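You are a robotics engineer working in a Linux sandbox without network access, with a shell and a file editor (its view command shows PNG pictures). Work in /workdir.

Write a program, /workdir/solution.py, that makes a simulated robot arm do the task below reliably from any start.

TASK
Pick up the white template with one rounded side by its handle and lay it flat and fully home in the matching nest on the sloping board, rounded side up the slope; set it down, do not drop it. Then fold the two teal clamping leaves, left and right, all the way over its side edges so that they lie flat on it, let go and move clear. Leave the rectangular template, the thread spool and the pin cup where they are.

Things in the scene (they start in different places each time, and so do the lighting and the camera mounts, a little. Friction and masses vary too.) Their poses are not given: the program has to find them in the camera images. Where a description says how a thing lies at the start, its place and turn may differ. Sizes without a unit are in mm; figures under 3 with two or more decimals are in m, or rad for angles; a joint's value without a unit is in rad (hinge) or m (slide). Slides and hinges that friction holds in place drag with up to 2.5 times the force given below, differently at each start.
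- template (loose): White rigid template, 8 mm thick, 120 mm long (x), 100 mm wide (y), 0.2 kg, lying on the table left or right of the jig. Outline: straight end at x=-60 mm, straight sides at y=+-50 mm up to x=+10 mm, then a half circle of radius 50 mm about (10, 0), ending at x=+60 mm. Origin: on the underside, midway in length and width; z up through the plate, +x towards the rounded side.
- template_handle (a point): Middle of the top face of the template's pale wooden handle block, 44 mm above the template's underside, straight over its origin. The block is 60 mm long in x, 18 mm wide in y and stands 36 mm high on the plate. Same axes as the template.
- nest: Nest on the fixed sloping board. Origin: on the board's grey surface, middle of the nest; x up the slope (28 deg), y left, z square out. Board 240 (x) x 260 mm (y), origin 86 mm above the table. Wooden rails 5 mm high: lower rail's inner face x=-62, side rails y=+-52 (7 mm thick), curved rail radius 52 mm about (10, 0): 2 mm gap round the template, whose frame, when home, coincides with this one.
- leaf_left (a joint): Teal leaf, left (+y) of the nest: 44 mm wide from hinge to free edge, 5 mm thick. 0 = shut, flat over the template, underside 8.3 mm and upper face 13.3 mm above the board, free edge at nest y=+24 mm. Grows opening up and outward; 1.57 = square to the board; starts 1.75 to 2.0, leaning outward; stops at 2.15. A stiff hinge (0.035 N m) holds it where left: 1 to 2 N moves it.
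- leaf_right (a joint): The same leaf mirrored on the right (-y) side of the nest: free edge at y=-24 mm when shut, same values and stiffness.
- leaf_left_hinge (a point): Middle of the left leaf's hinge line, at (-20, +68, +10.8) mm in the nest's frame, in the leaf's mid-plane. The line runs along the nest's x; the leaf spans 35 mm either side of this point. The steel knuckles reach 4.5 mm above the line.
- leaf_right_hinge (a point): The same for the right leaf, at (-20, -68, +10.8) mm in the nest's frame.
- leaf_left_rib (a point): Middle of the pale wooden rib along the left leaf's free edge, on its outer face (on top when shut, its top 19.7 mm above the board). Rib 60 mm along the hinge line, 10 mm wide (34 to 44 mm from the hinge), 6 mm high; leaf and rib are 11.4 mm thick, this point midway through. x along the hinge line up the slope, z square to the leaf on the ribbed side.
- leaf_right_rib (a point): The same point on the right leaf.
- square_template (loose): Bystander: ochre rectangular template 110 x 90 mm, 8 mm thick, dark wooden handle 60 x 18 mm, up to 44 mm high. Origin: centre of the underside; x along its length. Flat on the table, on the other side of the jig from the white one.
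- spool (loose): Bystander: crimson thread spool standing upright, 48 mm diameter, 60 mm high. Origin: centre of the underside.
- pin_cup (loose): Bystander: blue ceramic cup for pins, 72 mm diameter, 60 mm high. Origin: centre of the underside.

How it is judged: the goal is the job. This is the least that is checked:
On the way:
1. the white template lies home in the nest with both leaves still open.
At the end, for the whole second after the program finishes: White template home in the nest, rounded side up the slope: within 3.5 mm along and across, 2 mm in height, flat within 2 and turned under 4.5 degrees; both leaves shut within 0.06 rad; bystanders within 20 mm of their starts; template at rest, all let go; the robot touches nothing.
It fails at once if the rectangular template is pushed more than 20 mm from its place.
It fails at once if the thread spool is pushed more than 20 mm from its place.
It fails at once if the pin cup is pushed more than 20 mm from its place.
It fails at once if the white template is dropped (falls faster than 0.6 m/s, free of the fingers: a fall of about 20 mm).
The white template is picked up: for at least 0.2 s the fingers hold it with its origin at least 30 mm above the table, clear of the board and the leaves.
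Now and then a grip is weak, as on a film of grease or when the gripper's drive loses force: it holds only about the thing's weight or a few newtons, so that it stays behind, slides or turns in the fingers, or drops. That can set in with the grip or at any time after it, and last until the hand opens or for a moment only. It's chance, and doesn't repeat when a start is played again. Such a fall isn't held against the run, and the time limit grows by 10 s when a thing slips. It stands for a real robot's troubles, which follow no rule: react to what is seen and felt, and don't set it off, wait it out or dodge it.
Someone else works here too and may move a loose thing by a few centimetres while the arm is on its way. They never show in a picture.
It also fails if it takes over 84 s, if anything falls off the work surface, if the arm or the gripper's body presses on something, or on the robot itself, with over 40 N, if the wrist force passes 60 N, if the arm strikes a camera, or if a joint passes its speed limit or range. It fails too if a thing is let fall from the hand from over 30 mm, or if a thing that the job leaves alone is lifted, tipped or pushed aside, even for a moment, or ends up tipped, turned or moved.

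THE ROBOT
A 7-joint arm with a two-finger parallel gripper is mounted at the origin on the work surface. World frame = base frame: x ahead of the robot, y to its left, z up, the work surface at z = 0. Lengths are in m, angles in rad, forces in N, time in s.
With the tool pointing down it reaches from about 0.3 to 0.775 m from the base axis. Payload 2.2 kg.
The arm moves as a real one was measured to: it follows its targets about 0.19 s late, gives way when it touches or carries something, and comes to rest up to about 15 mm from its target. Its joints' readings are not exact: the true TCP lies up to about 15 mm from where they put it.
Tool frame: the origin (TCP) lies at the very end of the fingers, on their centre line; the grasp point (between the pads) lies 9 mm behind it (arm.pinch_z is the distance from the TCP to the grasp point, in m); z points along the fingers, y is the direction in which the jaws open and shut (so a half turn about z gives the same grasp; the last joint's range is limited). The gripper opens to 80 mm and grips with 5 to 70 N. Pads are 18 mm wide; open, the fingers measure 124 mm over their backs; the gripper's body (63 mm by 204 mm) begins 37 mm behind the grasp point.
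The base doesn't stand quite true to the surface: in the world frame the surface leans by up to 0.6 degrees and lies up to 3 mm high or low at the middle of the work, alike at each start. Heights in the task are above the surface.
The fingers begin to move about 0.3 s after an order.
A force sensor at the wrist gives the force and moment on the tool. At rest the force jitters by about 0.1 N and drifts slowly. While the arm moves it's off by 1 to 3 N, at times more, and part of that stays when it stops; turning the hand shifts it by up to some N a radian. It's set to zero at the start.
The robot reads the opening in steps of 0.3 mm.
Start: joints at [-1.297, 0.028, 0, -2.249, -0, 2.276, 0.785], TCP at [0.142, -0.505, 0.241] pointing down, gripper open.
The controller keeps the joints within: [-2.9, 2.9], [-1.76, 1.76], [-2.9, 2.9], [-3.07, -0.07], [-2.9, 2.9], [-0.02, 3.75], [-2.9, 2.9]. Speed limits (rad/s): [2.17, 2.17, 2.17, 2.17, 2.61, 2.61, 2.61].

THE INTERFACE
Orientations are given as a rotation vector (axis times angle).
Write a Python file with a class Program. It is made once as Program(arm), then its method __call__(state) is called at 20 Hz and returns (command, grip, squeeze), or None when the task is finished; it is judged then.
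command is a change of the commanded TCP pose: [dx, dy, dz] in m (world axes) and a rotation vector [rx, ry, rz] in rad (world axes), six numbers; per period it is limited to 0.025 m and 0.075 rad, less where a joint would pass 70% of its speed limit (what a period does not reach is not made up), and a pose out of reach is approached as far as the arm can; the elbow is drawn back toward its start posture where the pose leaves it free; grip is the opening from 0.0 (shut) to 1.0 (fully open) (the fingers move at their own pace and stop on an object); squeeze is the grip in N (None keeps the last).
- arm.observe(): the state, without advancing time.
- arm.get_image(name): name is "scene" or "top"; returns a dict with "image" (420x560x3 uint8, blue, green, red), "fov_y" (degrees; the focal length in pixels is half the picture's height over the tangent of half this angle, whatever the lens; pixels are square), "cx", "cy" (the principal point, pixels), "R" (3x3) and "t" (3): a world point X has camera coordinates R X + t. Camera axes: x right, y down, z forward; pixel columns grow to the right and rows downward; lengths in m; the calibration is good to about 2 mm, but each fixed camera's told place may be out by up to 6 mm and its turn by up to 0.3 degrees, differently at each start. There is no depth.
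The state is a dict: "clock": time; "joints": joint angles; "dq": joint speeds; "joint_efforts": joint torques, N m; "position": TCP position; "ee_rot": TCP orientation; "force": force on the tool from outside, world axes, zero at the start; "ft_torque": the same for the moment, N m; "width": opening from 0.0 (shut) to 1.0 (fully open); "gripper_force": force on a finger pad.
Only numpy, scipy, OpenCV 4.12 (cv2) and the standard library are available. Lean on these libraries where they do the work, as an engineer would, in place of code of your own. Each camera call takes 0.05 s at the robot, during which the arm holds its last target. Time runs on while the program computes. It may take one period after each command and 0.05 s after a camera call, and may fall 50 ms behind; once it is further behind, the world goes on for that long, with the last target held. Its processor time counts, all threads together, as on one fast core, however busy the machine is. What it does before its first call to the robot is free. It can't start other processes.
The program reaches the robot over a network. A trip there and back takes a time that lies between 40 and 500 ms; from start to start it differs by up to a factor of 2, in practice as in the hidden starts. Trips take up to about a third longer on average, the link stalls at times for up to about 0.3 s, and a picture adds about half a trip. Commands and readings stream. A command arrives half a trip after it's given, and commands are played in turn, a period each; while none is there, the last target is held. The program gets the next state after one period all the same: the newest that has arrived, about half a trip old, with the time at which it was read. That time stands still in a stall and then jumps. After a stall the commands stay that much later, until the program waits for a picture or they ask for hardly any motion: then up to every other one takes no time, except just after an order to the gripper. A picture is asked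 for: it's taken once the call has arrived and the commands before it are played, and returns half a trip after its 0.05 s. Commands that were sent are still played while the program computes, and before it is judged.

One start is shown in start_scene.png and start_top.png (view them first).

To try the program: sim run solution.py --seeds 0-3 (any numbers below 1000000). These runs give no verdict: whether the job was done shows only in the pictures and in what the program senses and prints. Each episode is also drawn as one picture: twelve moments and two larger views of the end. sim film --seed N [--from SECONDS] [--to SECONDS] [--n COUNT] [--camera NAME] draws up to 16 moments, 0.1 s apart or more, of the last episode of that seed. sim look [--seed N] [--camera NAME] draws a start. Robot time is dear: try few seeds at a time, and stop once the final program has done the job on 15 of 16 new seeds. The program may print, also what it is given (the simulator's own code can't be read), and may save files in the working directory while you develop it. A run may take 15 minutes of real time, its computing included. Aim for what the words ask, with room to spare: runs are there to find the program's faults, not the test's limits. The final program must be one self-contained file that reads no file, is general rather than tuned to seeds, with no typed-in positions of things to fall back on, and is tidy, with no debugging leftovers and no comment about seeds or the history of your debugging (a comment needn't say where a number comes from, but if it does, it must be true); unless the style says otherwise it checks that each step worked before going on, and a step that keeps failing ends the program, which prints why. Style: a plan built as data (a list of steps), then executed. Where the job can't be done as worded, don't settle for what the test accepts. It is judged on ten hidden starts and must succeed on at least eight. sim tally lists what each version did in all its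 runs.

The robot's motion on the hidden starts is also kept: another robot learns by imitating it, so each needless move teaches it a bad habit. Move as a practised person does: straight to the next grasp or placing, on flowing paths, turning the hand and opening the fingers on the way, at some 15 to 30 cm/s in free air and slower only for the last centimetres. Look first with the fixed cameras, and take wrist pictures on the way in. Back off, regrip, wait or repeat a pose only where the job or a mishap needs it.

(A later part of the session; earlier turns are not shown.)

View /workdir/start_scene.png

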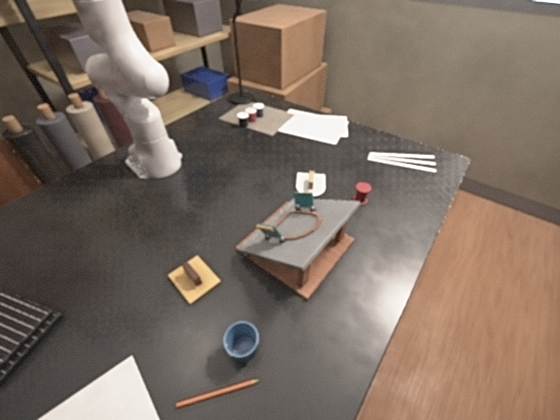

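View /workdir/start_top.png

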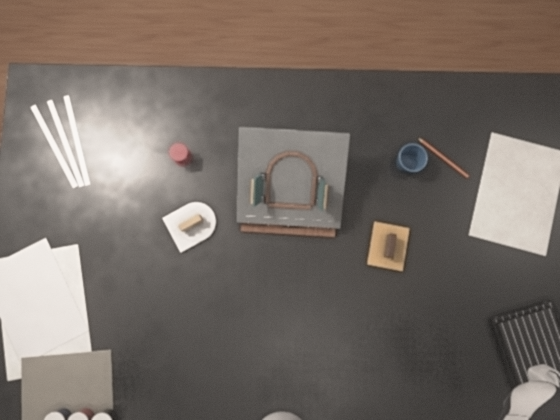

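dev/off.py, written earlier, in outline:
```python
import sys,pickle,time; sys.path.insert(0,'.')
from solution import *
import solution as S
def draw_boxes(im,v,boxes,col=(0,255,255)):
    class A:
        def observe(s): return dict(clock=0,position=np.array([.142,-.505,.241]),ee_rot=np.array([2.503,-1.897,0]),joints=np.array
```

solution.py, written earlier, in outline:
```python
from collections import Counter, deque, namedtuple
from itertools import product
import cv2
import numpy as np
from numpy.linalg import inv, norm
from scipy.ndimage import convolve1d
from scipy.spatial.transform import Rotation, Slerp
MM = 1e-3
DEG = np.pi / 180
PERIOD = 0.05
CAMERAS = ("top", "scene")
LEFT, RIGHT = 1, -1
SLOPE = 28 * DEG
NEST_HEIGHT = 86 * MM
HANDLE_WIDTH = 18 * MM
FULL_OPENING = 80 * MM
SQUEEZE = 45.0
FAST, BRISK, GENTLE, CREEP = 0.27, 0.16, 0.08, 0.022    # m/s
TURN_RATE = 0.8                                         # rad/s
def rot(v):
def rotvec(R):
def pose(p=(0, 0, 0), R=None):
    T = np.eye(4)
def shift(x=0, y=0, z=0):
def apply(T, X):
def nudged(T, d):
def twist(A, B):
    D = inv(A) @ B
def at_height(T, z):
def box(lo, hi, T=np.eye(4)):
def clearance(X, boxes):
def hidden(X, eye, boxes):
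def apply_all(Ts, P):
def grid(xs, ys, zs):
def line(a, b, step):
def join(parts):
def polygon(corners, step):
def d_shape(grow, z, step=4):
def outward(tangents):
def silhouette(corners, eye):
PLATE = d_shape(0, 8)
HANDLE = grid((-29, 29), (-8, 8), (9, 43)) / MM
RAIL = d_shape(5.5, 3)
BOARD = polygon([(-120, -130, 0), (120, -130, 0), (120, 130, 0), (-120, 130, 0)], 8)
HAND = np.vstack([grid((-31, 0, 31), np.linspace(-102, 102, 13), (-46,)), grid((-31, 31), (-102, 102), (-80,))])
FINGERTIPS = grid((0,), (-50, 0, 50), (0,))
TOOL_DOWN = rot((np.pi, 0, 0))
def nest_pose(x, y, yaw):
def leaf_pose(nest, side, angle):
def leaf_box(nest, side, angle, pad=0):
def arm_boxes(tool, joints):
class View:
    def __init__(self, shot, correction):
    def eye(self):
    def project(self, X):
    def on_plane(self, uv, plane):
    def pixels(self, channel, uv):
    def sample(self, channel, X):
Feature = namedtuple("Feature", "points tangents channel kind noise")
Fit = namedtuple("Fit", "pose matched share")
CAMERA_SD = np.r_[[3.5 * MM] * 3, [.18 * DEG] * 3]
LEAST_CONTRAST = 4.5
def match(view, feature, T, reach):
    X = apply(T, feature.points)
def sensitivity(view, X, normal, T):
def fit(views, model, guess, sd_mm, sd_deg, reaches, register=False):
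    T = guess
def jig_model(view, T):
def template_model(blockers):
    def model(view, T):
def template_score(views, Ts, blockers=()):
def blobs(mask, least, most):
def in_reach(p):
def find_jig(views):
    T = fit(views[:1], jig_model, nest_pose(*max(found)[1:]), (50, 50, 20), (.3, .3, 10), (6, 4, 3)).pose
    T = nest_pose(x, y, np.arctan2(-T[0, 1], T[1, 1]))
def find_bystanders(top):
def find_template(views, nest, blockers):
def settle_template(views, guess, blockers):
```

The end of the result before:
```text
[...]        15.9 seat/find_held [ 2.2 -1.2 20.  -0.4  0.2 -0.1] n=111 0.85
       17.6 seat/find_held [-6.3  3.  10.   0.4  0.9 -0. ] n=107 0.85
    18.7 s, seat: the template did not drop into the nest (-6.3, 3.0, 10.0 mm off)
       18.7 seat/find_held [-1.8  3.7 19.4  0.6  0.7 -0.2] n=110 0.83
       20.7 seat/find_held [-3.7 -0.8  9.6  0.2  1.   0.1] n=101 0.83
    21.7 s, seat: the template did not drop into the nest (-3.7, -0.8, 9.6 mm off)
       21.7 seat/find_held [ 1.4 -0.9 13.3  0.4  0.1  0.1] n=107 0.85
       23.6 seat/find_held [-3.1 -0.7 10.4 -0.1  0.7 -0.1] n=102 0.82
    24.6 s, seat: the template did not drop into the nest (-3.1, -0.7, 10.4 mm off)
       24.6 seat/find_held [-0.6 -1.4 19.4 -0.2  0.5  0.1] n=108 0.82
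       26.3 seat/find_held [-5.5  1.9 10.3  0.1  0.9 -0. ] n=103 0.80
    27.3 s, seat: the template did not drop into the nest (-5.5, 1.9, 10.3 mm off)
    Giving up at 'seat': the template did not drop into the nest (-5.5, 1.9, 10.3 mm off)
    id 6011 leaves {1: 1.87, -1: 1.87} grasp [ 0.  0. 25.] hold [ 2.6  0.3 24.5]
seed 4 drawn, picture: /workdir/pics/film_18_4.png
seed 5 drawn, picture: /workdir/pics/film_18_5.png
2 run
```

```bash
cd /workdir; cat > dev/log.py <<'E'
from off import *
d=pickle.load(open(f'data/r{sys.argv[1]}.pkl','rb')); N=d['nest']; R=N[:3,:3]; a,b,k=float(sys.argv[2]),float(sys.argv[3]),int(sys.argv[4])
if len(sys.argv)>5: N=np.eye(4); R=np.eye(3)
f=lambda v:' '.join('%6.1f'%x for x in v)
for i,(n,st,w,s,e,o) in enumerate(d['log']):
    if a<=st['clock']<=b and i%k==0:
        print('%-10s %5.2f'%(n,st['clock']),'want',f(apply(inv(N),w[:3,3])*1e3),'| at',f(apply(inv(N),st['position'])*1e3),'| trim',f((s[:3,3]-w[:3,3])@R*1e3),'| rerr',f(e[3:]@R*57.3),'| F',f(st['force']@R),'| w %.0f %.0f'%(st['width']*80,st['gripper_force']))
E
python3 dev/log.py 6011 7.5 18 2
```

View /workdir/pics/z.png

```text
carry       7.59 want  -39.4 -158.5  110.6 | at  -64.4 -252.7  104.7 | trim  -11.2    3.1    8.5 | rerr   -0.4   -1.1    0.3 | F   -0.7   -1.1   -1.7 | w 18 45
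carry       7.70 want  -32.7 -132.4  109.7 | at  -58.9 -221.3  104.1 | trim  -10.6    3.0   10.3 | rerr   -0.6   -1.6    0.6 | F   -0.9   -0.8   -1.9 | w 18 45
carry       7.79 want  -26.0 -106.3  108.8 | at  -54.1 -195.9  104.3 | trim   -9.7    2.8   11.9 | rerr   -0.7   -1.7    0.7 | F   -0.7   -0.2   -0.9 | w 18 45
carry       7.90 want  -19.3  -80.1  107.9 | at  -47.7 -167.2  105.6 | trim   -8.6    2.6   13.2 | rerr   -0.8   -1.6    0.6 | F   -0.4    0.1   -1.9 | w 18 45
carry       7.99 want  -12.7  -54.5  106.7 | at  -41.9 -143.3  107.1 | trim   -7.4    2.3   13.9 | rerr   -0.8   -1.3    0.4 | F   -0.8   -0.4   -2.0 | w 18 45
carry       8.10 want   -6.9  -31.6  103.9 | at  -34.6 -115.1  109.0 | trim   -6.2    2.0   14.1 | rerr   -1.0   -0.9    0.3 | F   -1.4   -0.5   -1.6 | w 18 45
carry       8.19 want   -2.5  -14.4   98.2 | at  -28.2  -91.3  110.5 | trim   -5.1    1.7   13.8 | rerr   -0.9   -0.6    0.2 | F   -1.1   -0.7   -2.0 | w 18 45
carry       8.29 want    0.1   -4.5   89.6 | at  -21.2  -64.7  111.5 | trim   -4.0    1.5   13.0 | rerr   -0.7   -0.5    0.1 | F   -0.8    0.2   -1.5 | w 18 45
carry       8.40 want    1.0   -0.7   79.5 | at  -14.8  -38.3  112.6 | trim   -2.8    1.4   11.7 | rerr   -0.3   -0.4    0.1 | F   -1.7    0.4   -2.2 | w 18 45
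carry       8.49 want    1.2   -0.0   69.8 | at  -10.6  -20.2  112.8 | trim   -1.6    1.0    9.6 | rerr   -0.1   -0.2   -0.1 | F   -1.0    0.6   -1.3 | w 18 45
carry       8.59 want    1.2    0.0   61.6 | at   -9.3   -6.2  110.1 | trim   -0.3   -0.5    7.2 | rerr   -0.0    0.5   -0.7 | F   -1.2    1.3   -0.8 | w 18 45
carry       8.70 want    1.2    0.0   55.4 | at   -9.7    1.2  102.5 | trim    1.3   -2.6    5.4 | rerr    0.1    0.5   -0.7 | F   -1.0    0.0   -1.5 | w 18 45
carry       8.79 want    1.2    0.0   51.4 | at   -9.5    2.4   93.2 | trim    3.3   -3.7    3.7 | rerr    0.3    0.1   -0.3 | F   -1.1   -0.0   -1.3 | w 18 45
carry       8.89 want    1.2    0.0   49.5 | at   -8.8    0.7   81.8 | trim    5.3   -4.1    2.2 | rerr    0.5   -0.1   -0.2 | F   -1.3   -0.3   -1.4 | w 18 45
carry       8.99 want    1.2    0.0   49.0 | at   -7.5   -2.1   71.0 | trim    7.1   -3.8    1.1 | rerr    0.6   -0.2   -0.0 | F   -1.7   -1.1   -1.5 | w 18 45
carry       9.09 want    1.2    0.0   49.0 | at   -5.6   -3.8   62.3 | trim    8.5   -3.0    0.3 | rerr    0.8   -0.3    0.0 | F   -1.7   -0.7   -1.5 | w 18 45
seat        9.57 want    1.3   -0.1   48.7 | at    3.7   -4.2   50.1 | trim    8.1   -2.2    0.1 | rerr    0.8    0.1    0.3 | F   -1.4   -0.6   -1.4 | w 18 45
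seat        9.66 want    1.9   -0.4   47.2 | at    3.9   -4.2   50.1 | trim    7.6   -1.4   -0.2 | rerr    0.8    0.1    0.3 | F   -1.4   -0.7   -1.2 | w 18 45
seat        9.76 want    3.0   -0.9   44.6 | at    3.9   -4.2   50.1 | trim    7.0   -0.5   -0.4 | rerr    0.8    0.1    0.3 | F   -1.5   -0.6   -1.4 | w 18 45
seat        9.86 want    3.6   -1.2   41.9 | at    4.4   -4.1   50.0 | trim    6.5    0.3   -0.7 | rerr    0.5   -0.1    0.3 | F   -1.3   -0.7   -1.3 | w 18 45
seat        9.97 want    3.8   -1.3   39.6 | at    5.9   -3.8   49.0 | trim    5.7    1.0   -1.1 | rerr    0.2    0.3    0.3 | F   -1.5   -0.7   -1.5 | w 18 45
seat       10.07 want    3.8   -1.3   37.4 | at    6.8   -4.0   46.7 | trim    4.9    1.6   -1.4 | rerr   -0.2    0.1    0.2 | F   -1.1   -0.8   -1.1 | w 18 45
seat       10.17 want    3.8   -1.3   35.2 | at    6.0   -3.0   43.2 | trim    4.3    2.1   -1.7 | rerr   -0.4   -0.2    0.2 | F   -1.4   -0.7   -1.5 | w 18 45
seat       10.26 want    3.8   -1.3   35.2 | at    4.0   -1.2   40.0 | trim    4.1    2.2   -1.8 | rerr   -0.5   -0.3    0.2 | F   -1.7   -0.8   -1.9 | w 18 45
seat       10.36 want    3.8   -1.3   34.1 | at    2.1    0.3   37.1 | trim    4.4    1.9   -1.8 | rerr   -0.5   -0.3    0.2 | F   -1.7   -0.4   -1.7 | w 18 45
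seat       10.46 want    3.8   -1.3   34.1 | at    1.2    0.7   35.1 | trim    4.9    1.5   -1.7 | rerr   -0.4   -0.3    0.2 | F   -1.8   -0.3   -1.6 | w 18 45
seat       10.56 want    3.8   -1.3   34.1 | at    1.1    0.5   33.9 | trim    5.5    1.1   -1.7 | rerr   -0.3   -0.2    0.1 | F   -1.5   -0.5   -1.6 | w 18 45
seat       10.67 want    3.8   -1.3   34.1 | at    1.6   -0.0   33.3 | trim    6.0    0.8   -1.5 | rerr   -0.2   -0.2    0.1 | F   -1.7   -0.4   -1.8 | w 18 45
seat       10.77 want    3.8   -1.3   34.1 | at    2.3   -0.5   33.1 | trim    6.3    0.6   -1.3 | rerr   -0.1   -0.1    0.1 | F   -1.3   -0.4   -1.6 | w 18 45
seat       10.87 want    3.8   -1.3   33.0 | at    3.0   -0.9   33.3 | trim    6.5    0.5   -1.2 | rerr   -0.1   -0.0    0.0 | F   -1.5   -0.5   -1.5 | w 18 45
seat       10.96 want    3.8   -1.3   30.8 | at    3.6   -1.1   33.4 | trim    6.6    0.5   -1.0 | rerr   -0.0    0.0    0.0 | F   -1.3   -0.5   -1.3 | w 18 45
seat       11.06 want    3.8   -1.3   28.6 | at    4.1   -1.3   33.5 | trim    6.5    0.5   -0.9 | rerr    0.0    0.1    0.0 | F   -1.3   -0.7   -1.4 | w 18 45
seat       11.17 want    3.8   -1.3   26.4 | at    4.3   -1.5   33.2 | trim    6.4    0.5   -0.7 | rerr    0.0    0.1   -0.0 | F   -1.4   -0.4   -1.4 | w 18 45
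seat       11.27 want    3.8   -1.3   24.2 | at    4.3   -1.7   32.0 | trim    6.4    0.5   -0.7 | rerr    0.1    0.0   -0.0 | F   -1.5   -0.4   -1.6 | w 18 45
seat       11.37 want    4.7   -1.8   30.3 | at    4.4   -1.9   30.4 | trim    6.3    0.6   -0.7 | rerr    0.0    0.0    0.0 | F   -1.8   -0.6    2.3 | w 18 45
seat       11.80 want    4.7   -1.8   31.3 | at    4.7   -1.8   30.2 | trim    6.3    0.6   -0.7 | rerr    0.0    0.0   -0.0 | F   -2.6   -0.7    4.4 | w 18 45
seat       11.91 want    4.7   -1.8   34.3 | at    4.7   -1.8   30.2 | trim    6.3    0.6   -0.7 | rerr    0.0    0.0   -0.0 | F   -2.7   -0.8    4.3 | w 18 45
seat       12.01 want    4.7   -1.8   38.2 | at    4.8   -1.6   30.2 | trim    6.3    0.6   -0.7 | rerr   -0.0    0.0   -0.1 | F   -2.7   -0.5    3.9 | w 18 45
seat       12.12 want    4.7   -1.8   41.8 | at    5.0   -1.5   30.4 | trim    6.2    0.5   -0.7 | rerr   -0.0    0.0   -0.2 | F   -2.2   -0.5    2.8 | w 18 45
seat       12.22 want    4.7   -1.8   43.8 | at    5.5   -1.3   30.9 | trim    6.1    0.4   -0.7 | rerr   -0.0    0.1   -0.2 | F   -1.6   -0.3    0.0 | w 18 45
seat       12.31 want    4.7   -1.8   44.2 | at    6.2   -1.3   31.4 | trim    5.8    0.3   -0.6 | rerr    0.0    0.2   -0.1 | F   -1.6   -0.4   -1.8 | w 18 45
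seat       12.42 want    4.6   -1.8   44.1 | at    7.3   -1.6   32.5 | trim    5.1    0.3    0.5 | rerr    0.1    0.6   -0.0 | F   -1.3   -0.5   -1.7 | w 18 45
seat       12.85 want    4.5   -1.6   43.3 | at   10.0   -1.7   34.9 | trim    4.0    0.3    2.4 | rerr    0.1    0.6   -0.0 | F   -1.6   -0.7   -1.5 | w 18 45
seat       12.96 want    4.0   -1.1   41.0 | at   10.0   -1.7   34.9 | trim    3.0    0.2    4.3 | rerr    0.1    0.6   -0.0 | F   -1.6   -0.8   -1.7 | w 18 45
seat       13.05 want    3.3   -0.4   37.9 | at   10.0   -1.8   35.0 | trim    1.9    0.2    6.1 | rerr    0.0    0.6   -0.0 | F   -1.5   -0.5   -1.6 | w 18 45
seat       13.16 want    3.1   -0.2   36.5 | at    9.5   -1.7   35.3 | trim    0.8    0.3    7.6 | rerr   -0.0    0.7   -0.0 | F   -1.7   -0.6   -1.6 | w 18 45
seat       13.25 want    3.1   -0.2   36.5 | at    8.5   -1.5   35.3 | trim   -0.2    0.4    8.5 | rerr   -0.1    0.7   -0.1 | F   -1.6   -0.7   -1.6 | w 18 45
seat       13.35 want    3.1   -0.2   36.5 | at    6.9   -0.8   35.1 | trim   -1.0    0.6    9.0 | rerr   -0.1    0.7   -0.1 | F   -1.5   -0.5   -1.8 | w 18 45
seat       13.45 want    3.1   -0.2   36.5 | at    5.3    0.1   34.8 | trim   -1.5    0.5    9.3 | rerr   -0.1    0.5   -0.0 | F   -1.5   -0.5   -1.8 | w 18 45
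seat       13.56 want    3.1   -0.2   36.5 | at    4.1    0.7   34.8 | trim   -1.8    0.4    9.6 | rerr   -0.1    0.4   -0.0 | F   -1.6   -0.5   -1.6 | w 18 45
seat       13.66 want    2.9    0.0   35.1 | at    3.5    0.8   35.1 | trim   -1.9    0.2    9.9 | rerr   -0.0    0.4   -0.0 | F   -1.4   -0.6   -1.8 | w 18 45
seat       13.75 want    2.9    0.0   35.1 | at    3.1    0.7   35.5 | trim   -1.9    0.0   10.1 | rerr   -0.0    0.4   -0.0 | F   -1.4   -0.7   -1.8 | w 18 45
seat       13.86 want    2.8    0.1   32.7 | at    2.9    0.4   36.0 | trim   -1.9   -0.1   10.3 | rerr   -0.0    0.4   -0.0 | F   -1.6   -0.6   -1.9 | w 18 45
seat       13.96 want    2.8    0.2   30.5 | at    2.8    0.1   36.0 | trim   -1.8   -0.2   10.4 | rerr    0.0    0.4    0.0 | F   -1.3   -0.6   -1.7 | w 18 45
seat       14.06 want    2.8    0.2   28.3 | at    2.6    0.0   36.0 | trim   -1.8   -0.2   10.3 | rerr   -0.0    0.4    0.0 | F   -1.3   -0.7   -1.7 | w 18 45
seat       14.16 want    2.8    0.2   26.1 | at    2.5   -0.1   36.0 | trim   -1.7   -0.2   10.1 | rerr   -0.0    0.4    0.0 | F   -1.5   -0.6   -1.7 | w 18 45
seat       14.25 want    2.8    0.2   23.9 | at    2.5   -0.3   36.0 | trim   -1.6   -0.1   10.1 | rerr   -0.0    0.4    0.0 | F   -1.3   -0.7   -1.8 | w 18 45
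seat       14.36 want    2.8    0.2   21.7 | at    2.5   -0.5   35.9 | trim   -1.6   -0.0   10.1 | rerr   -0.0    0.4    0.0 | F   -1.2   -0.6   -1.3 | w 18 45
seat       14.46 want    2.8    0.2   19.5 | at    2.0   -0.8   35.4 | trim   -1.5    0.1   10.1 | rerr   -0.0    0.3    0.0 | F   -1.4   -0.6   -1.6 | w 18 45
seat       14.55 want    2.8    0.2   17.3 | at    0.9   -1.1   34.3 | trim   -1.2    0.4   10.1 | rerr    0.0    0.2    0.0 | F   -1.4   -0.6   -1.2 | w 18 45
seat       14.64 want    2.8    0.2   15.3 | at    0.3   -1.3   33.3 | trim   -0.7    0.7   10.1 | rerr    0.1    0.1    0.0 | F   -0.3   -0.5   -1.2 | w 18 45
seat       14.75 want    2.8    0.2   13.9 | at    0.4   -1.5   32.7 | trim   -0.2    1.0   10.1 | rerr    0.1    0.1    0.0 | F   -0.4   -0.4   -0.7 | w 18 45
seat       14.86 want    2.8    0.2   13.4 | at    0.7   -1.6   31.5 | trim    0.2    1.3   10.1 | rerr    0.1    0.1   -0.0 | F   -0.2   -0.6   -1.0 | w 18 45
seat       15.26 want    1.1   -1.7   30.9 | at    1.1   -1.7   30.5 | trim    0.2    1.3   10.1 | rerr   -0.0    0.0   -0.0 | F   -2.2   -1.3    4.6 | w 18 45
seat       15.38 want    1.1   -1.7   32.9 | at    1.1   -1.7   30.5 | trim    0.2    1.3   10.1 | rerr    0.0    0.0    0.0 | F   -2.3   -1.3    4.7 | w 18 45
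seat       15.49 want    1.1   -1.7   36.5 | at    1.1   -1.7   30.5 | trim    0.2    1.3   10.1 | rerr    0.0   -0.0   -0.0 | F   -2.1   -1.1    4.6 | w 18 45
seat       15.58 want    1.1   -1.7   40.4 | at    1.4   -1.5   31.0 | trim    0.2    1.3   10.0 | rerr   -0.0    0.0   -0.0 | F   -2.3   -0.7    0.4 | w 18 45
seat       15.69 want    1.1   -1.7   43.3 | at    2.5   -0.8   32.1 | trim   -0.1    1.2    9.9 | rerr   -0.0    0.2   -0.0 | F   -1.4   -0.5   -1.5 | w 18 45
seat       15.79 want    1.1   -1.7   44.4 | at    3.2   -0.3   33.2 | trim   -0.4    0.9    9.8 | rerr   -0.0    0.3   -0.0 | F   -1.6   -0.4   -1.8 | w 18 45
seat       15.89 want    1.1   -1.7   44.5 | at    3.8   -0.2   35.2 | trim   -0.9    0.6    9.8 | rerr   -0.0    0.4   -0.1 | F   -1.8   -0.8   -1.8 | w 18 45
seat       16.43 want    1.1   -1.5   44.2 | at    2.8   -1.0   44.9 | trim   -1.3    0.5    9.7 | rerr   -0.0    0.5   -0.0 | F   -1.3   -0.8   -2.2 | w 18 45
seat       16.54 want    1.0   -0.7   42.8 | at    2.5   -1.0   44.8 | trim   -1.6    0.3    9.6 | rerr   -0.0    0.4   -0.0 | F   -1.3   -0.7   -1.8 | w 18 45
seat       16.64 want    0.9    0.6   40.3 | at    2.4   -1.1   44.8 | trim   -1.9    0.2    9.5 | rerr   -0.0    0.4   -0.0 | F   -1.2   -0.5   -1.5 | w 18 45
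seat       16.74 want    0.8    1.4   37.8 | at    2.2   -1.1   44.7 | trim   -2.1    0.1    9.5 | rerr    0.0    0.4   -0.0 | F   -1.3   -0.4   -1.8 | w 18 45
seat       16.84 want    0.8    1.5   35.5 | at    1.7   -1.2   44.6 | trim   -2.3   -0.0    9.4 | rerr    0.0    0.4   -0.0 | F   -1.4   -0.6   -1.4 | w 18 45
seat       16.93 want    0.8    1.5   33.3 | at    1.2   -1.3   44.4 | trim   -2.3   -0.0    9.3 | rerr    0.1    0.2   -0.1 | F   -1.2   -0.7   -1.5 | w 18 45
seat       17.04 want    0.8    1.5   31.1 | at    0.5   -0.7   44.2 | trim   -2.2    0.1    8.9 | rerr    0.2   -0.1   -0.0 | F   -1.5   -0.8   -1.4 | w 18 45
seat       17.13 want    0.8    1.5   28.9 | at   -0.1   -0.1   43.7 | trim   -2.1    0.3    8.1 | rerr    0.3   -0.4    0.0 | F   -1.4   -0.7   -1.2 | w 18 45
seat       17.24 want    0.8    1.5   26.7 | at   -1.4    0.4   42.5 | trim   -1.7    0.5    6.9 | rerr    0.3   -0.6    0.0 | F   -1.3   -0.5   -1.8 | w 18 45
seat       17.33 want    0.8    1.5   24.5 | at   -3.0    0.8   41.0 | trim   -1.1    0.7    6.3 | rerr    0.3   -0.8    0.0 | F   -1.1   -0.4   -1.2 | w 18 45
seat       17.43 want    0.8    1.5   22.3 | at   -5.1    1.3   38.9 | trim    0.0    0.8    6.3 | rerr    0.3   -1.1    0.0 | F   -1.5   -0.6   -1.4 | w 18 45
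seat       17.54 want    0.8    1.5   20.1 | at   -6.5    1.9   36.3 | trim    1.4    0.7    6.3 | rerr    0.3   -1.3    0.0 | F   -1.7   -0.6   -1.6 | w 18 45
seat       17.64 want   -3.8    3.0   34.4 | at   -6.1    2.1   34.5 | trim    2.2    0.7    6.3 | rerr    0.0    0.0    0.0 | F   -3.1   -0.9    4.1 | w 18 45
```

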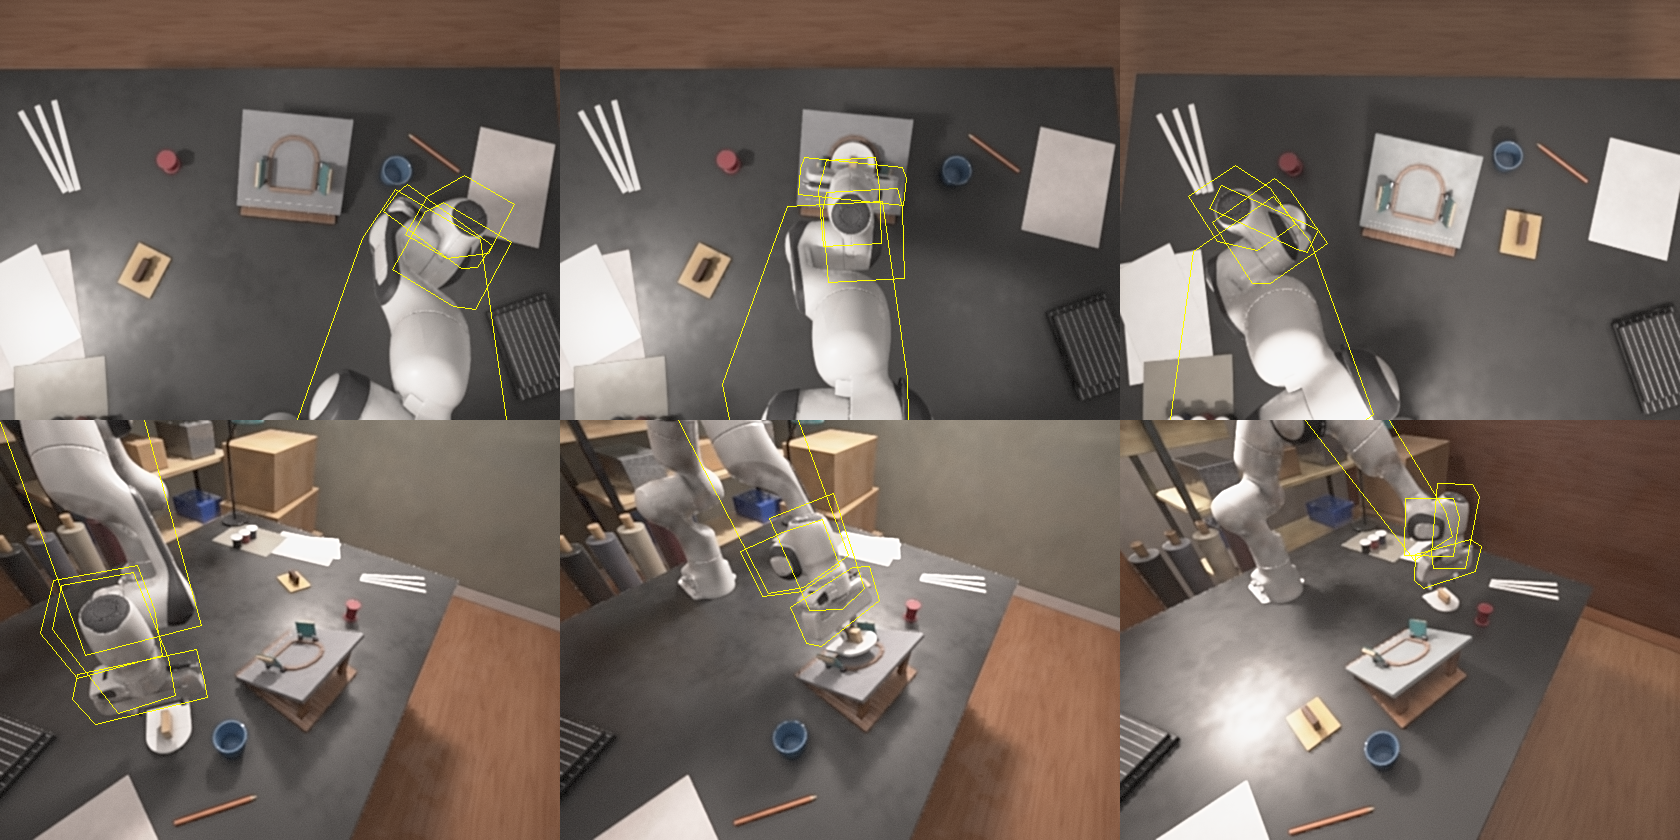

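```bash
cd /workdir; cat > dev/kin.py <<'E'
import sys,pickle; sys.path.insert(0,'.')
from solution import rot,rotvec,pose,np,inv,norm
DH=[(0,.333,0),(0,0,-1),(0,.316,1),(.0825,0,1),(-.0825,.384,-1),(0,0,1),(.088,0,1)]
MASS=[4.97,.647,3.229,3.588,1.226,1.667,.736+1.0]
COM=[(.0039,.0021,-.048),(-.003,-.029,.0035),(.0275,.039,-.0665),(-.053,.104,.027),(-.012,.041,-.038),(.06,-.014,-.0105),(.005,0,.11)]
INE=[(.7,.7,.009),(.008,.028,.026),(.037,.036,.011),(.026,.02,.028),(.036,.029,.009),(.002,.004,.005),(.017,.014,.008)]
def fk(q,mass=False):
    T=np.eye(4); F=[]
    for (a,d,al),x in zip(DH,q):
        T=T@pose((a,0,0),rot((al*np.pi/2,0,0)))@pose((0,0,d),rot((0,0,x))); F.append(T)
    F=np.array(F); E=T@pose((0,0,.2192),rot((0,0,-np.pi/4))); Z=F[:,:3,2]; O=F[:,:3,3]
    J=np.c_[np.cross(Z,E[:3,3]-O),Z].T
    if not mass: return E,J
    M=np.zeros((7,7))
    for i in range(7):
        m=(np.arange(7)<=i)[:,None]; c=F[i,:3,:3]@COM[i]+O[i]; Jv=np.cross(Z,c-O)*m; Jw=(Z*m)@F[i,:3,:3]
        M+=MASS[i]*Jv@Jv.T+(Jw*INE[i])@Jw.T
    return E,J,M
E
python3 - <<'E'
import sys; sys.path.insert(0,'dev')
from kin import *
np.set_printoptions(precision=2,suppress=True,linewidth=200)
log,shots,N,P=pickle.load(open('data/probe_606.pkl','rb'))
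r=[l for l in log if l[0] in('ramp0','ramp1','down')]
e0=np.mean([l[1]['joint_efforts'] for l in r[:3]],0); q0=r[0][1]['joints']
for l in r[:200:6]: print(l[0],(l[2][:3,3]-r[0][2][:3,3])*1e3,(l[1]['joints']-q0)*1e3,l[1]['joint_efforts']-e0)
E
```

```text
ramp0 [0. 0. 0.] [0. 0. 0. 0. 0. 0. 0.] [-0.    0.01  0.02 -0.    0.01 -0.01 -0.  ]
ramp0 [ 1.38 -0.3   0.75] [ 2.87  0.35 -1.32 -0.   10.34 -0.   -8.69] [ 0.01 -0.08  0.08  0.2  -0.   -0.01 -0.02]
ramp0 [ 2.77 -0.61  1.49] [  3.12   0.35  -1.32  -0.    18.4    0.01 -16.41] [ 0.02 -0.23  0.27  0.58 -0.01 -0.03 -0.01]
ramp0 [ 4.15 -0.91  2.24] [  3.33   0.35  -1.32   0.1   26.37   0.   -24.15] [ 0.03 -0.37  0.46  0.94 -0.01 -0.06  0.01]
ramp0 [ 5.53 -1.21  2.98] [  3.33   0.35  -1.33   2.41  32.94   0.01 -30.7 ] [-0.   -0.26  0.63  0.92 -0.02 -0.22 -0.02]
ramp0 [ 6.68 -1.46  3.61] [  3.33   0.35  -1.32   5.13  38.56   0.   -36.36] [-0.06 -0.2   0.79  0.99 -0.02 -0.35  0.  ]
ramp0 [ 6.68 -1.46  3.61] [  3.33   0.35  -1.32   7.5   43.34   0.   -41.17] [-0.01 -0.13  0.88  0.97 -0.03 -0.44  0.01]
ramp0 [ 5.53 -1.21  2.98] [  3.54   0.37  -1.32   7.64  46.89  -0.   -44.47] [ 0.06 -0.1   0.84  0.93 -0.05 -0.42 -0.  ]
ramp0 [ 4.15 -0.91  2.24] [  5.3    1.24  -1.32   7.65  50.14  -0.01 -46.08] [ 0.02 -0.14  0.5   0.6  -0.03 -0.35 -0.01]
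ramp0 [ 2.77 -0.61  1.49] [  7.48   2.68  -1.32   7.64  53.51  -0.   -47.35] [ 0.01 -0.17  0.19  0.29 -0.04 -0.29 -0.01]
ramp0 [ 1.38 -0.3   0.75] [  9.59   4.02  -1.38   7.64  57.02  -0.   -48.87] [ 0.01 -0.18 -0.11 -0.07 -0.05 -0.21  0.01]
ramp0 [0. 0. 0.] [ 13.66   5.47  -4.16   7.64  60.33  -0.   -50.44] [ 0.02 -0.18 -0.09 -0.41 -0.05 -0.14 -0.02]
ramp0 [-0.23  0.05 -0.12] [ 18.41   6.61  -7.7    6.94  63.79   0.   -52.18] [-0.   -0.2  -0.13 -0.53 -0.04 -0.04 -0.01]
ramp1 [-0.06  0.83 -0.12] [ 20.73   6.63  -9.09   6.01  67.71  -0.   -55.07] [ 0.02 -0.17 -0.16 -0.53 -0.04 -0.05 -0.01]
ramp1 [ 0.27  2.4  -0.1 ] [ 24.77   6.68 -11.59   6.01  71.21  -0.   -56.72] [ 0.09 -0.1  -0.13 -0.51 -0.06 -0.08  0.  ]
ramp1 [ 0.61  3.96 -0.09] [ 33.6    7.19 -16.44   6.    74.89   0.   -56.72] [ 0.01 -0.09 -0.24 -0.46 -0.05 -0.09  0.03]
ramp1 [ 0.94  5.53 -0.07] [ 42.08   7.75 -21.51   6.01  78.07  -0.   -56.72] [ 0.04 -0.07 -0.25 -0.38 -0.07 -0.11  0.06]
ramp1 [ 1.27  7.09 -0.06] [ 50.37   8.26 -26.45   6.01  80.95   0.   -56.72] [ 0.03 -0.04 -0.31 -0.31 -0.04 -0.13  0.08]
ramp1 [ 1.44  7.87 -0.05] [ 58.52   8.78 -31.31   6.01  83.55  -0.   -56.71] [ 0.03 -0.02 -0.34 -0.24 -0.04 -0.13  0.15]
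ramp1 [ 1.39  7.61 -0.05] [ 63.6    9.15 -34.19   6.01  85.61  -0.   -56.72] [-0.02 -0.   -0.43 -0.23 -0.06 -0.13  0.12]
ramp1 [ 1.05  6.05 -0.07] [ 63.94   9.24 -34.66   6.01  86.9    0.   -56.71] [-0.22  0.01 -0.39 -0.27 -0.05 -0.14  0.05]
ramp1 [ 0.72  4.48 -0.08] [ 63.93   9.3  -34.98   6.01  88.69  -0.01 -56.89] [-0.71 -0.01 -0.41 -0.37 -0.05 -0.14 -0.02]
ramp1 [ 0.38  2.92 -0.1 ] [ 63.94   9.35 -35.32   6.01  91.57   0.   -60.1 ] [-1.27  0.01 -0.41 -0.45 -0.05 -0.13 -0.  ]
ramp1 [ 0.05  1.35 -0.11] [ 62.73   9.37 -35.43   6.01  93.91   0.   -64.08] [-1.48 -0.01 -0.22 -0.54 -0.05 -0.11 -0.01]
ramp1 [-0.23  0.05 -0.12] [ 58.54   9.37 -35.44   5.83  94.9    0.   -68.89] [-1.4  -0.07  0.22 -0.55 -0.06 -0.06 -0.01]
ramp1 [-0.23  0.05 -0.12] [ 55.19   9.37 -35.42   5.45  95.87  -0.01 -72.95] [-1.3  -0.1   0.49 -0.55 -0.06 -0.04  0.01]
down [ 1.37 -0.26 -3.22] [ 54.98   9.37 -35.42   5.43  97.15   0.   -74.48] [-1.4   0.07  0.56 -0.56 -0.05 -0.04 -0.01]
down [ 3.29 -0.64 -6.94] [ 51.77  13.05 -32.55   5.43 100.41  -0.   -77.54] [-1.44  0.02  0.85 -0.04 -0.07  0.24 -0.01]
down [  5.22  -1.01 -10.65] [ 41.94  20.56 -22.43   5.43 104.88   1.1  -81.57] [-1.43 -0.18  0.86  0.54 -0.08  0.47  0.  ]
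down [  7.14  -1.39 -14.37] [ 32.4   29.8  -12.74   7.34 109.34   7.93 -85.49] [-1.42 -0.37  0.89  0.62 -0.08  0.46 -0.01]
down [  9.06  -1.76 -18.08] [ 23.29  42.49  -3.5   14.92 113.92  13.31 -89.09] [-1.41 -0.73  0.87  0.48 -0.09  0.47  0.01]
down [ 10.99  -2.14 -21.8 ] [ 14.74  55.85   5.19  23.07 118.45  18.72 -92.57] [-1.41 -1.09  0.87  0.39 -0.1   0.46 -0.  ]
down [ 12.91  -2.51 -25.51] [  6.65  69.05  13.39  31.27 122.89  23.93 -96.04] [-1.42 -1.43  0.85  0.29 -0.1   0.47 -0.01]
down [ 14.83  -2.89 -29.23] [ -1.01  82.21  21.14  39.57 127.22  28.96 -99.44] [-1.41 -1.75  0.85  0.22 -0.11  0.46  0.01]
```

```bash
cd /workdir; cat > dev/ident2.py <<'E'
from kin import *
import glob
from scipy.optimize import least_squares
from scipy.ndimage import gaussian_filter1d as gf
from scipy.spatial.transform import Rotation as Ro, Slerp
np.set_printoptions(precision=2,suppress=True,linewidth=200)
D=[]
for f in sorted(glob.glob('data/probe*')+glob.glob('data/r*.pkl'))[:10]:
    d=pickle.load(open(f,'rb'))
    L=[(l[1],l[2]) for l in d[0]] if 'probe' in f else [(l[1],l[3]) for l in d['log']]
    t=np.array([s['clock'] for s,_ in L]); tc=np.maximum.accumulate(np.r_[t[1:]-.05,t[-1]])+np.arange(len(t))*1e-6
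    C=np.array([c for _,c in L]); keep=np.r_[True,np.diff(t)>.01]; L=[l for l,k in zip(L,keep) if k]; t=t[keep]
    q=np.array([s['joints'] for s,_ in L]); E,J,M=map(np.array,zip(*[fk(x,True) for x in q]))
    dq=np.gradient(q,t,axis=0); ddq=np.gradient(gf(dq,1,axis=0),t,axis=0)
    F=np.array([s['force'] for s,_ in L]); held=np.array([.2<s['width']<.24 and s['position'][2]>.04 for s,_ in L])
    gap=np.convolve(np.r_[1,np.diff(t)]>.12,np.ones(9),'full')[:len(t)]>0
    ok=(norm(F+held[:,None]*[0,0,2],axis=1)<2.3)&(abs(dq[:,[1,3,5]])>.004).all(1)&~gap
    D.append((t[ok],tc,C[:,:3,3],Slerp(tc,Ro.from_matrix(C[:,:3,:3])),E[ok],J[ok],M[ok],dq[ok],ddq[ok],held[ok])); print(f,ok.sum())
def res(p,k,mode,raw=False):
    t,tc,P,Sl,E,J,M,dq,ddq,held=D[k]; u=np.clip(t-p[19+k],tc[0],tc[-1])
    e=np.c_[E[:,:3,3]-np.array([np.interp(u,tc,c) for c in P.T]).T,(Ro.from_matrix(E[:,:3,:3])*Sl(u).inv()).as_rotvec()]
    K=np.einsum('nij,i,nik->njk',J,np.r_[[p[0]]*3,[p[1]]*3],J)*mode+np.diag(p[2:9])
    tau=-p[9:16]*np.tanh(dq/.004)-2*J[:,2]*held[:,None]-p[16]*(np.einsum('nij,nj->ni',M,ddq)+p[17]*ddq)
    m=np.einsum('nij,nj->ni',J,np.linalg.solve(K,tau[...,None])[...,0])
    w=1/(1+norm(np.einsum('nij,nj->ni',J[:,:3],dq),axis=1)/.1)[:,None]
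    return (e-m*(not raw))*np.r_[[1e3]*3,[150]*3]*w
for mode in(0,1):
    p0=np.r_[400,15,np.array([40,30,50,25,35,25,10])*(1 if mode else 5),.7,.8,.6,.75,.2,.4,.1,1,.1,1,[.33]*len(D)]
    lo,hi=p0*.02,p0*30; lo[9:16]=p0[9:16]*[.7,.3,.7,.9,.1,.8,.1]; hi[9:16]=p0[9:16]*[1.3,3,1.3,1.1,4,1.2,4]
    r=least_squares(lambda p:np.concatenate([res(p,k,mode).ravel() for k in range(len(D))]),p0,x_scale=p0,bounds=(lo,hi),loss='soft_l1',max_nfev=60)
    print(mode,r.cost,r.x[:9],r.x[9:16],r.x[16:])
    for k in range(len(D)): print('  ',np.sqrt((res(r.x,k,mode,True)**2).mean(0)),np.sqrt((res(r.x,k,mode)**2).mean(0)))
E
python3 dev/ident2.py
```

```text
data/probe_606.pkl 175
data/probe_663.pkl 137
data/r0543.pkl 146
data/r6011.pkl 95
0 1924.4060079074384 [ 400.      0.55 6000.    269.9  7500.    195.99   18.19   39.2    31.78] [0.49 2.4  0.42 0.82 0.19 0.48 0.4 ] [0.55 0.   0.18 0.34 0.34 0.34 0.35]
   [4.56 1.41 3.02 0.74 2.11 0.66] [3.05 1.2  1.8  0.51 0.6  0.3 ]
   [4.38 1.67 2.15 0.64 1.99 0.49] [2.78 1.31 2.06 0.63 0.56 0.45]
   [3.7  3.   2.82 1.15 1.25 1.16] [2.76 2.37 1.74 0.67 0.65 0.66]
   [3.56 2.09 2.19 0.53 1.53 0.52] [2.76 1.77 1.79 0.49 0.66 0.38]
1 963.145597106495 [ 295.51    4.57  214.64    0.6  1500.      8.84   55.39   15.79   17.83] [0.49 0.3  0.42 0.68 0.8  0.48 0.27] [ 0.12  0.   29.85  0.32  0.32  0.32  0.34]
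   [4.62 1.58 3.02 0.73 2.13 0.6 ] [1.46 0.87 1.55 0.54 0.66 0.23]
   [4.46 1.61 2.3  0.64 2.   0.41] [1.25 0.74 1.13 0.62 0.49 0.45]
   [3.78 3.15 3.06 1.17 1.29 1.11] [1.36 1.28 1.46 0.6  0.65 0.65]
   [3.62 2.16 2.5  0.54 1.57 0.42] [1.35 1.26 1.11 0.45 0.36 0.35]
```

```bash
cd /workdir; python3 - <<'E'
s=open('dev/ident2.py').read()
s=s[:s.index('for mode in(0,1)')].replace("-2*J[:,2]","-p[18]*J[:,2]")+'''
for name,kx,kr,kq in(('cart',1000,40,np.ones(7)*10),('droid',750,15,np.array([40,30,50,25,35,25,10.])),('soft',400,15,np.array([40,30,50,25,35,25,10.]))):
    def full(x): return np.r_[x[0],x[1],kq*x[2],x[3:10],x[10],0,x[11],x[12:]]
    x0=np.r_[kx,kr,1,.7,.8,.6,.75,.4,.4,.2,.2,2,[.33]*len(D)]
    lo,hi=x0*.01,x0*30; lo[11]=1.9; hi[11]=2.1
    r=least_squares(lambda x:np.concatenate([res(full(x),k,1).ravel() for k in range(len(D))]),x0,x_scale=x0,bounds=(lo,hi),loss='soft_l1',max_nfev=60)
    print(name,r.cost,r.x)
    for k in range(len(D)): print('  ',np.sqrt((res(full(r.x),k,1)**2).mean(0)))
'''
open('dev/ident3.py','w').write(s)
E
python3 dev/ident3.py
```

```text
data/probe_606.pkl 175
data/probe_663.pkl 137
data/r0543.pkl 146
data/r6011.pkl 95
cart 1021.4825176430525 [265.46   9.55   1.04   0.24   0.49   0.01   0.61   0.33   0.49   0.28   0.11   2.1    0.32   0.32   0.31   0.33]
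   [1.67 0.92 1.73 0.38 0.48 0.24]
   [1.35 0.67 1.05 0.49 0.42 0.43]
   [1.46 1.42 1.65 0.71 0.43 0.66]
   [1.43 1.23 1.09 0.37 0.31 0.35]
droid 1032.2852449039965 [267.4    8.73   0.41   0.29   0.53   0.01   0.6    0.42   0.47   0.12   0.11   2.1    0.32   0.32   0.31   0.33]
   [1.69 0.95 1.74 0.43 0.51 0.24]
   [1.38 0.67 1.04 0.51 0.42 0.36]
   [1.44 1.37 1.63 0.68 0.46 0.75]
   [1.46 1.26 1.08 0.37 0.33 0.32]
soft 1032.285247548933 [267.38   8.73   0.41   0.29   0.53   0.01   0.6    0.42   0.47   0.12   0.11   2.1    0.32   0.32   0.31   0.33]
   [1.69 0.95 1.74 0.43 0.51 0.24]
   [1.38 0.67 1.04 0.51 0.42 0.36]
   [1.44 1.37 1.63 0.68 0.46 0.75]
   [1.46 1.26 1.08 0.37 0.33 0.32]
```

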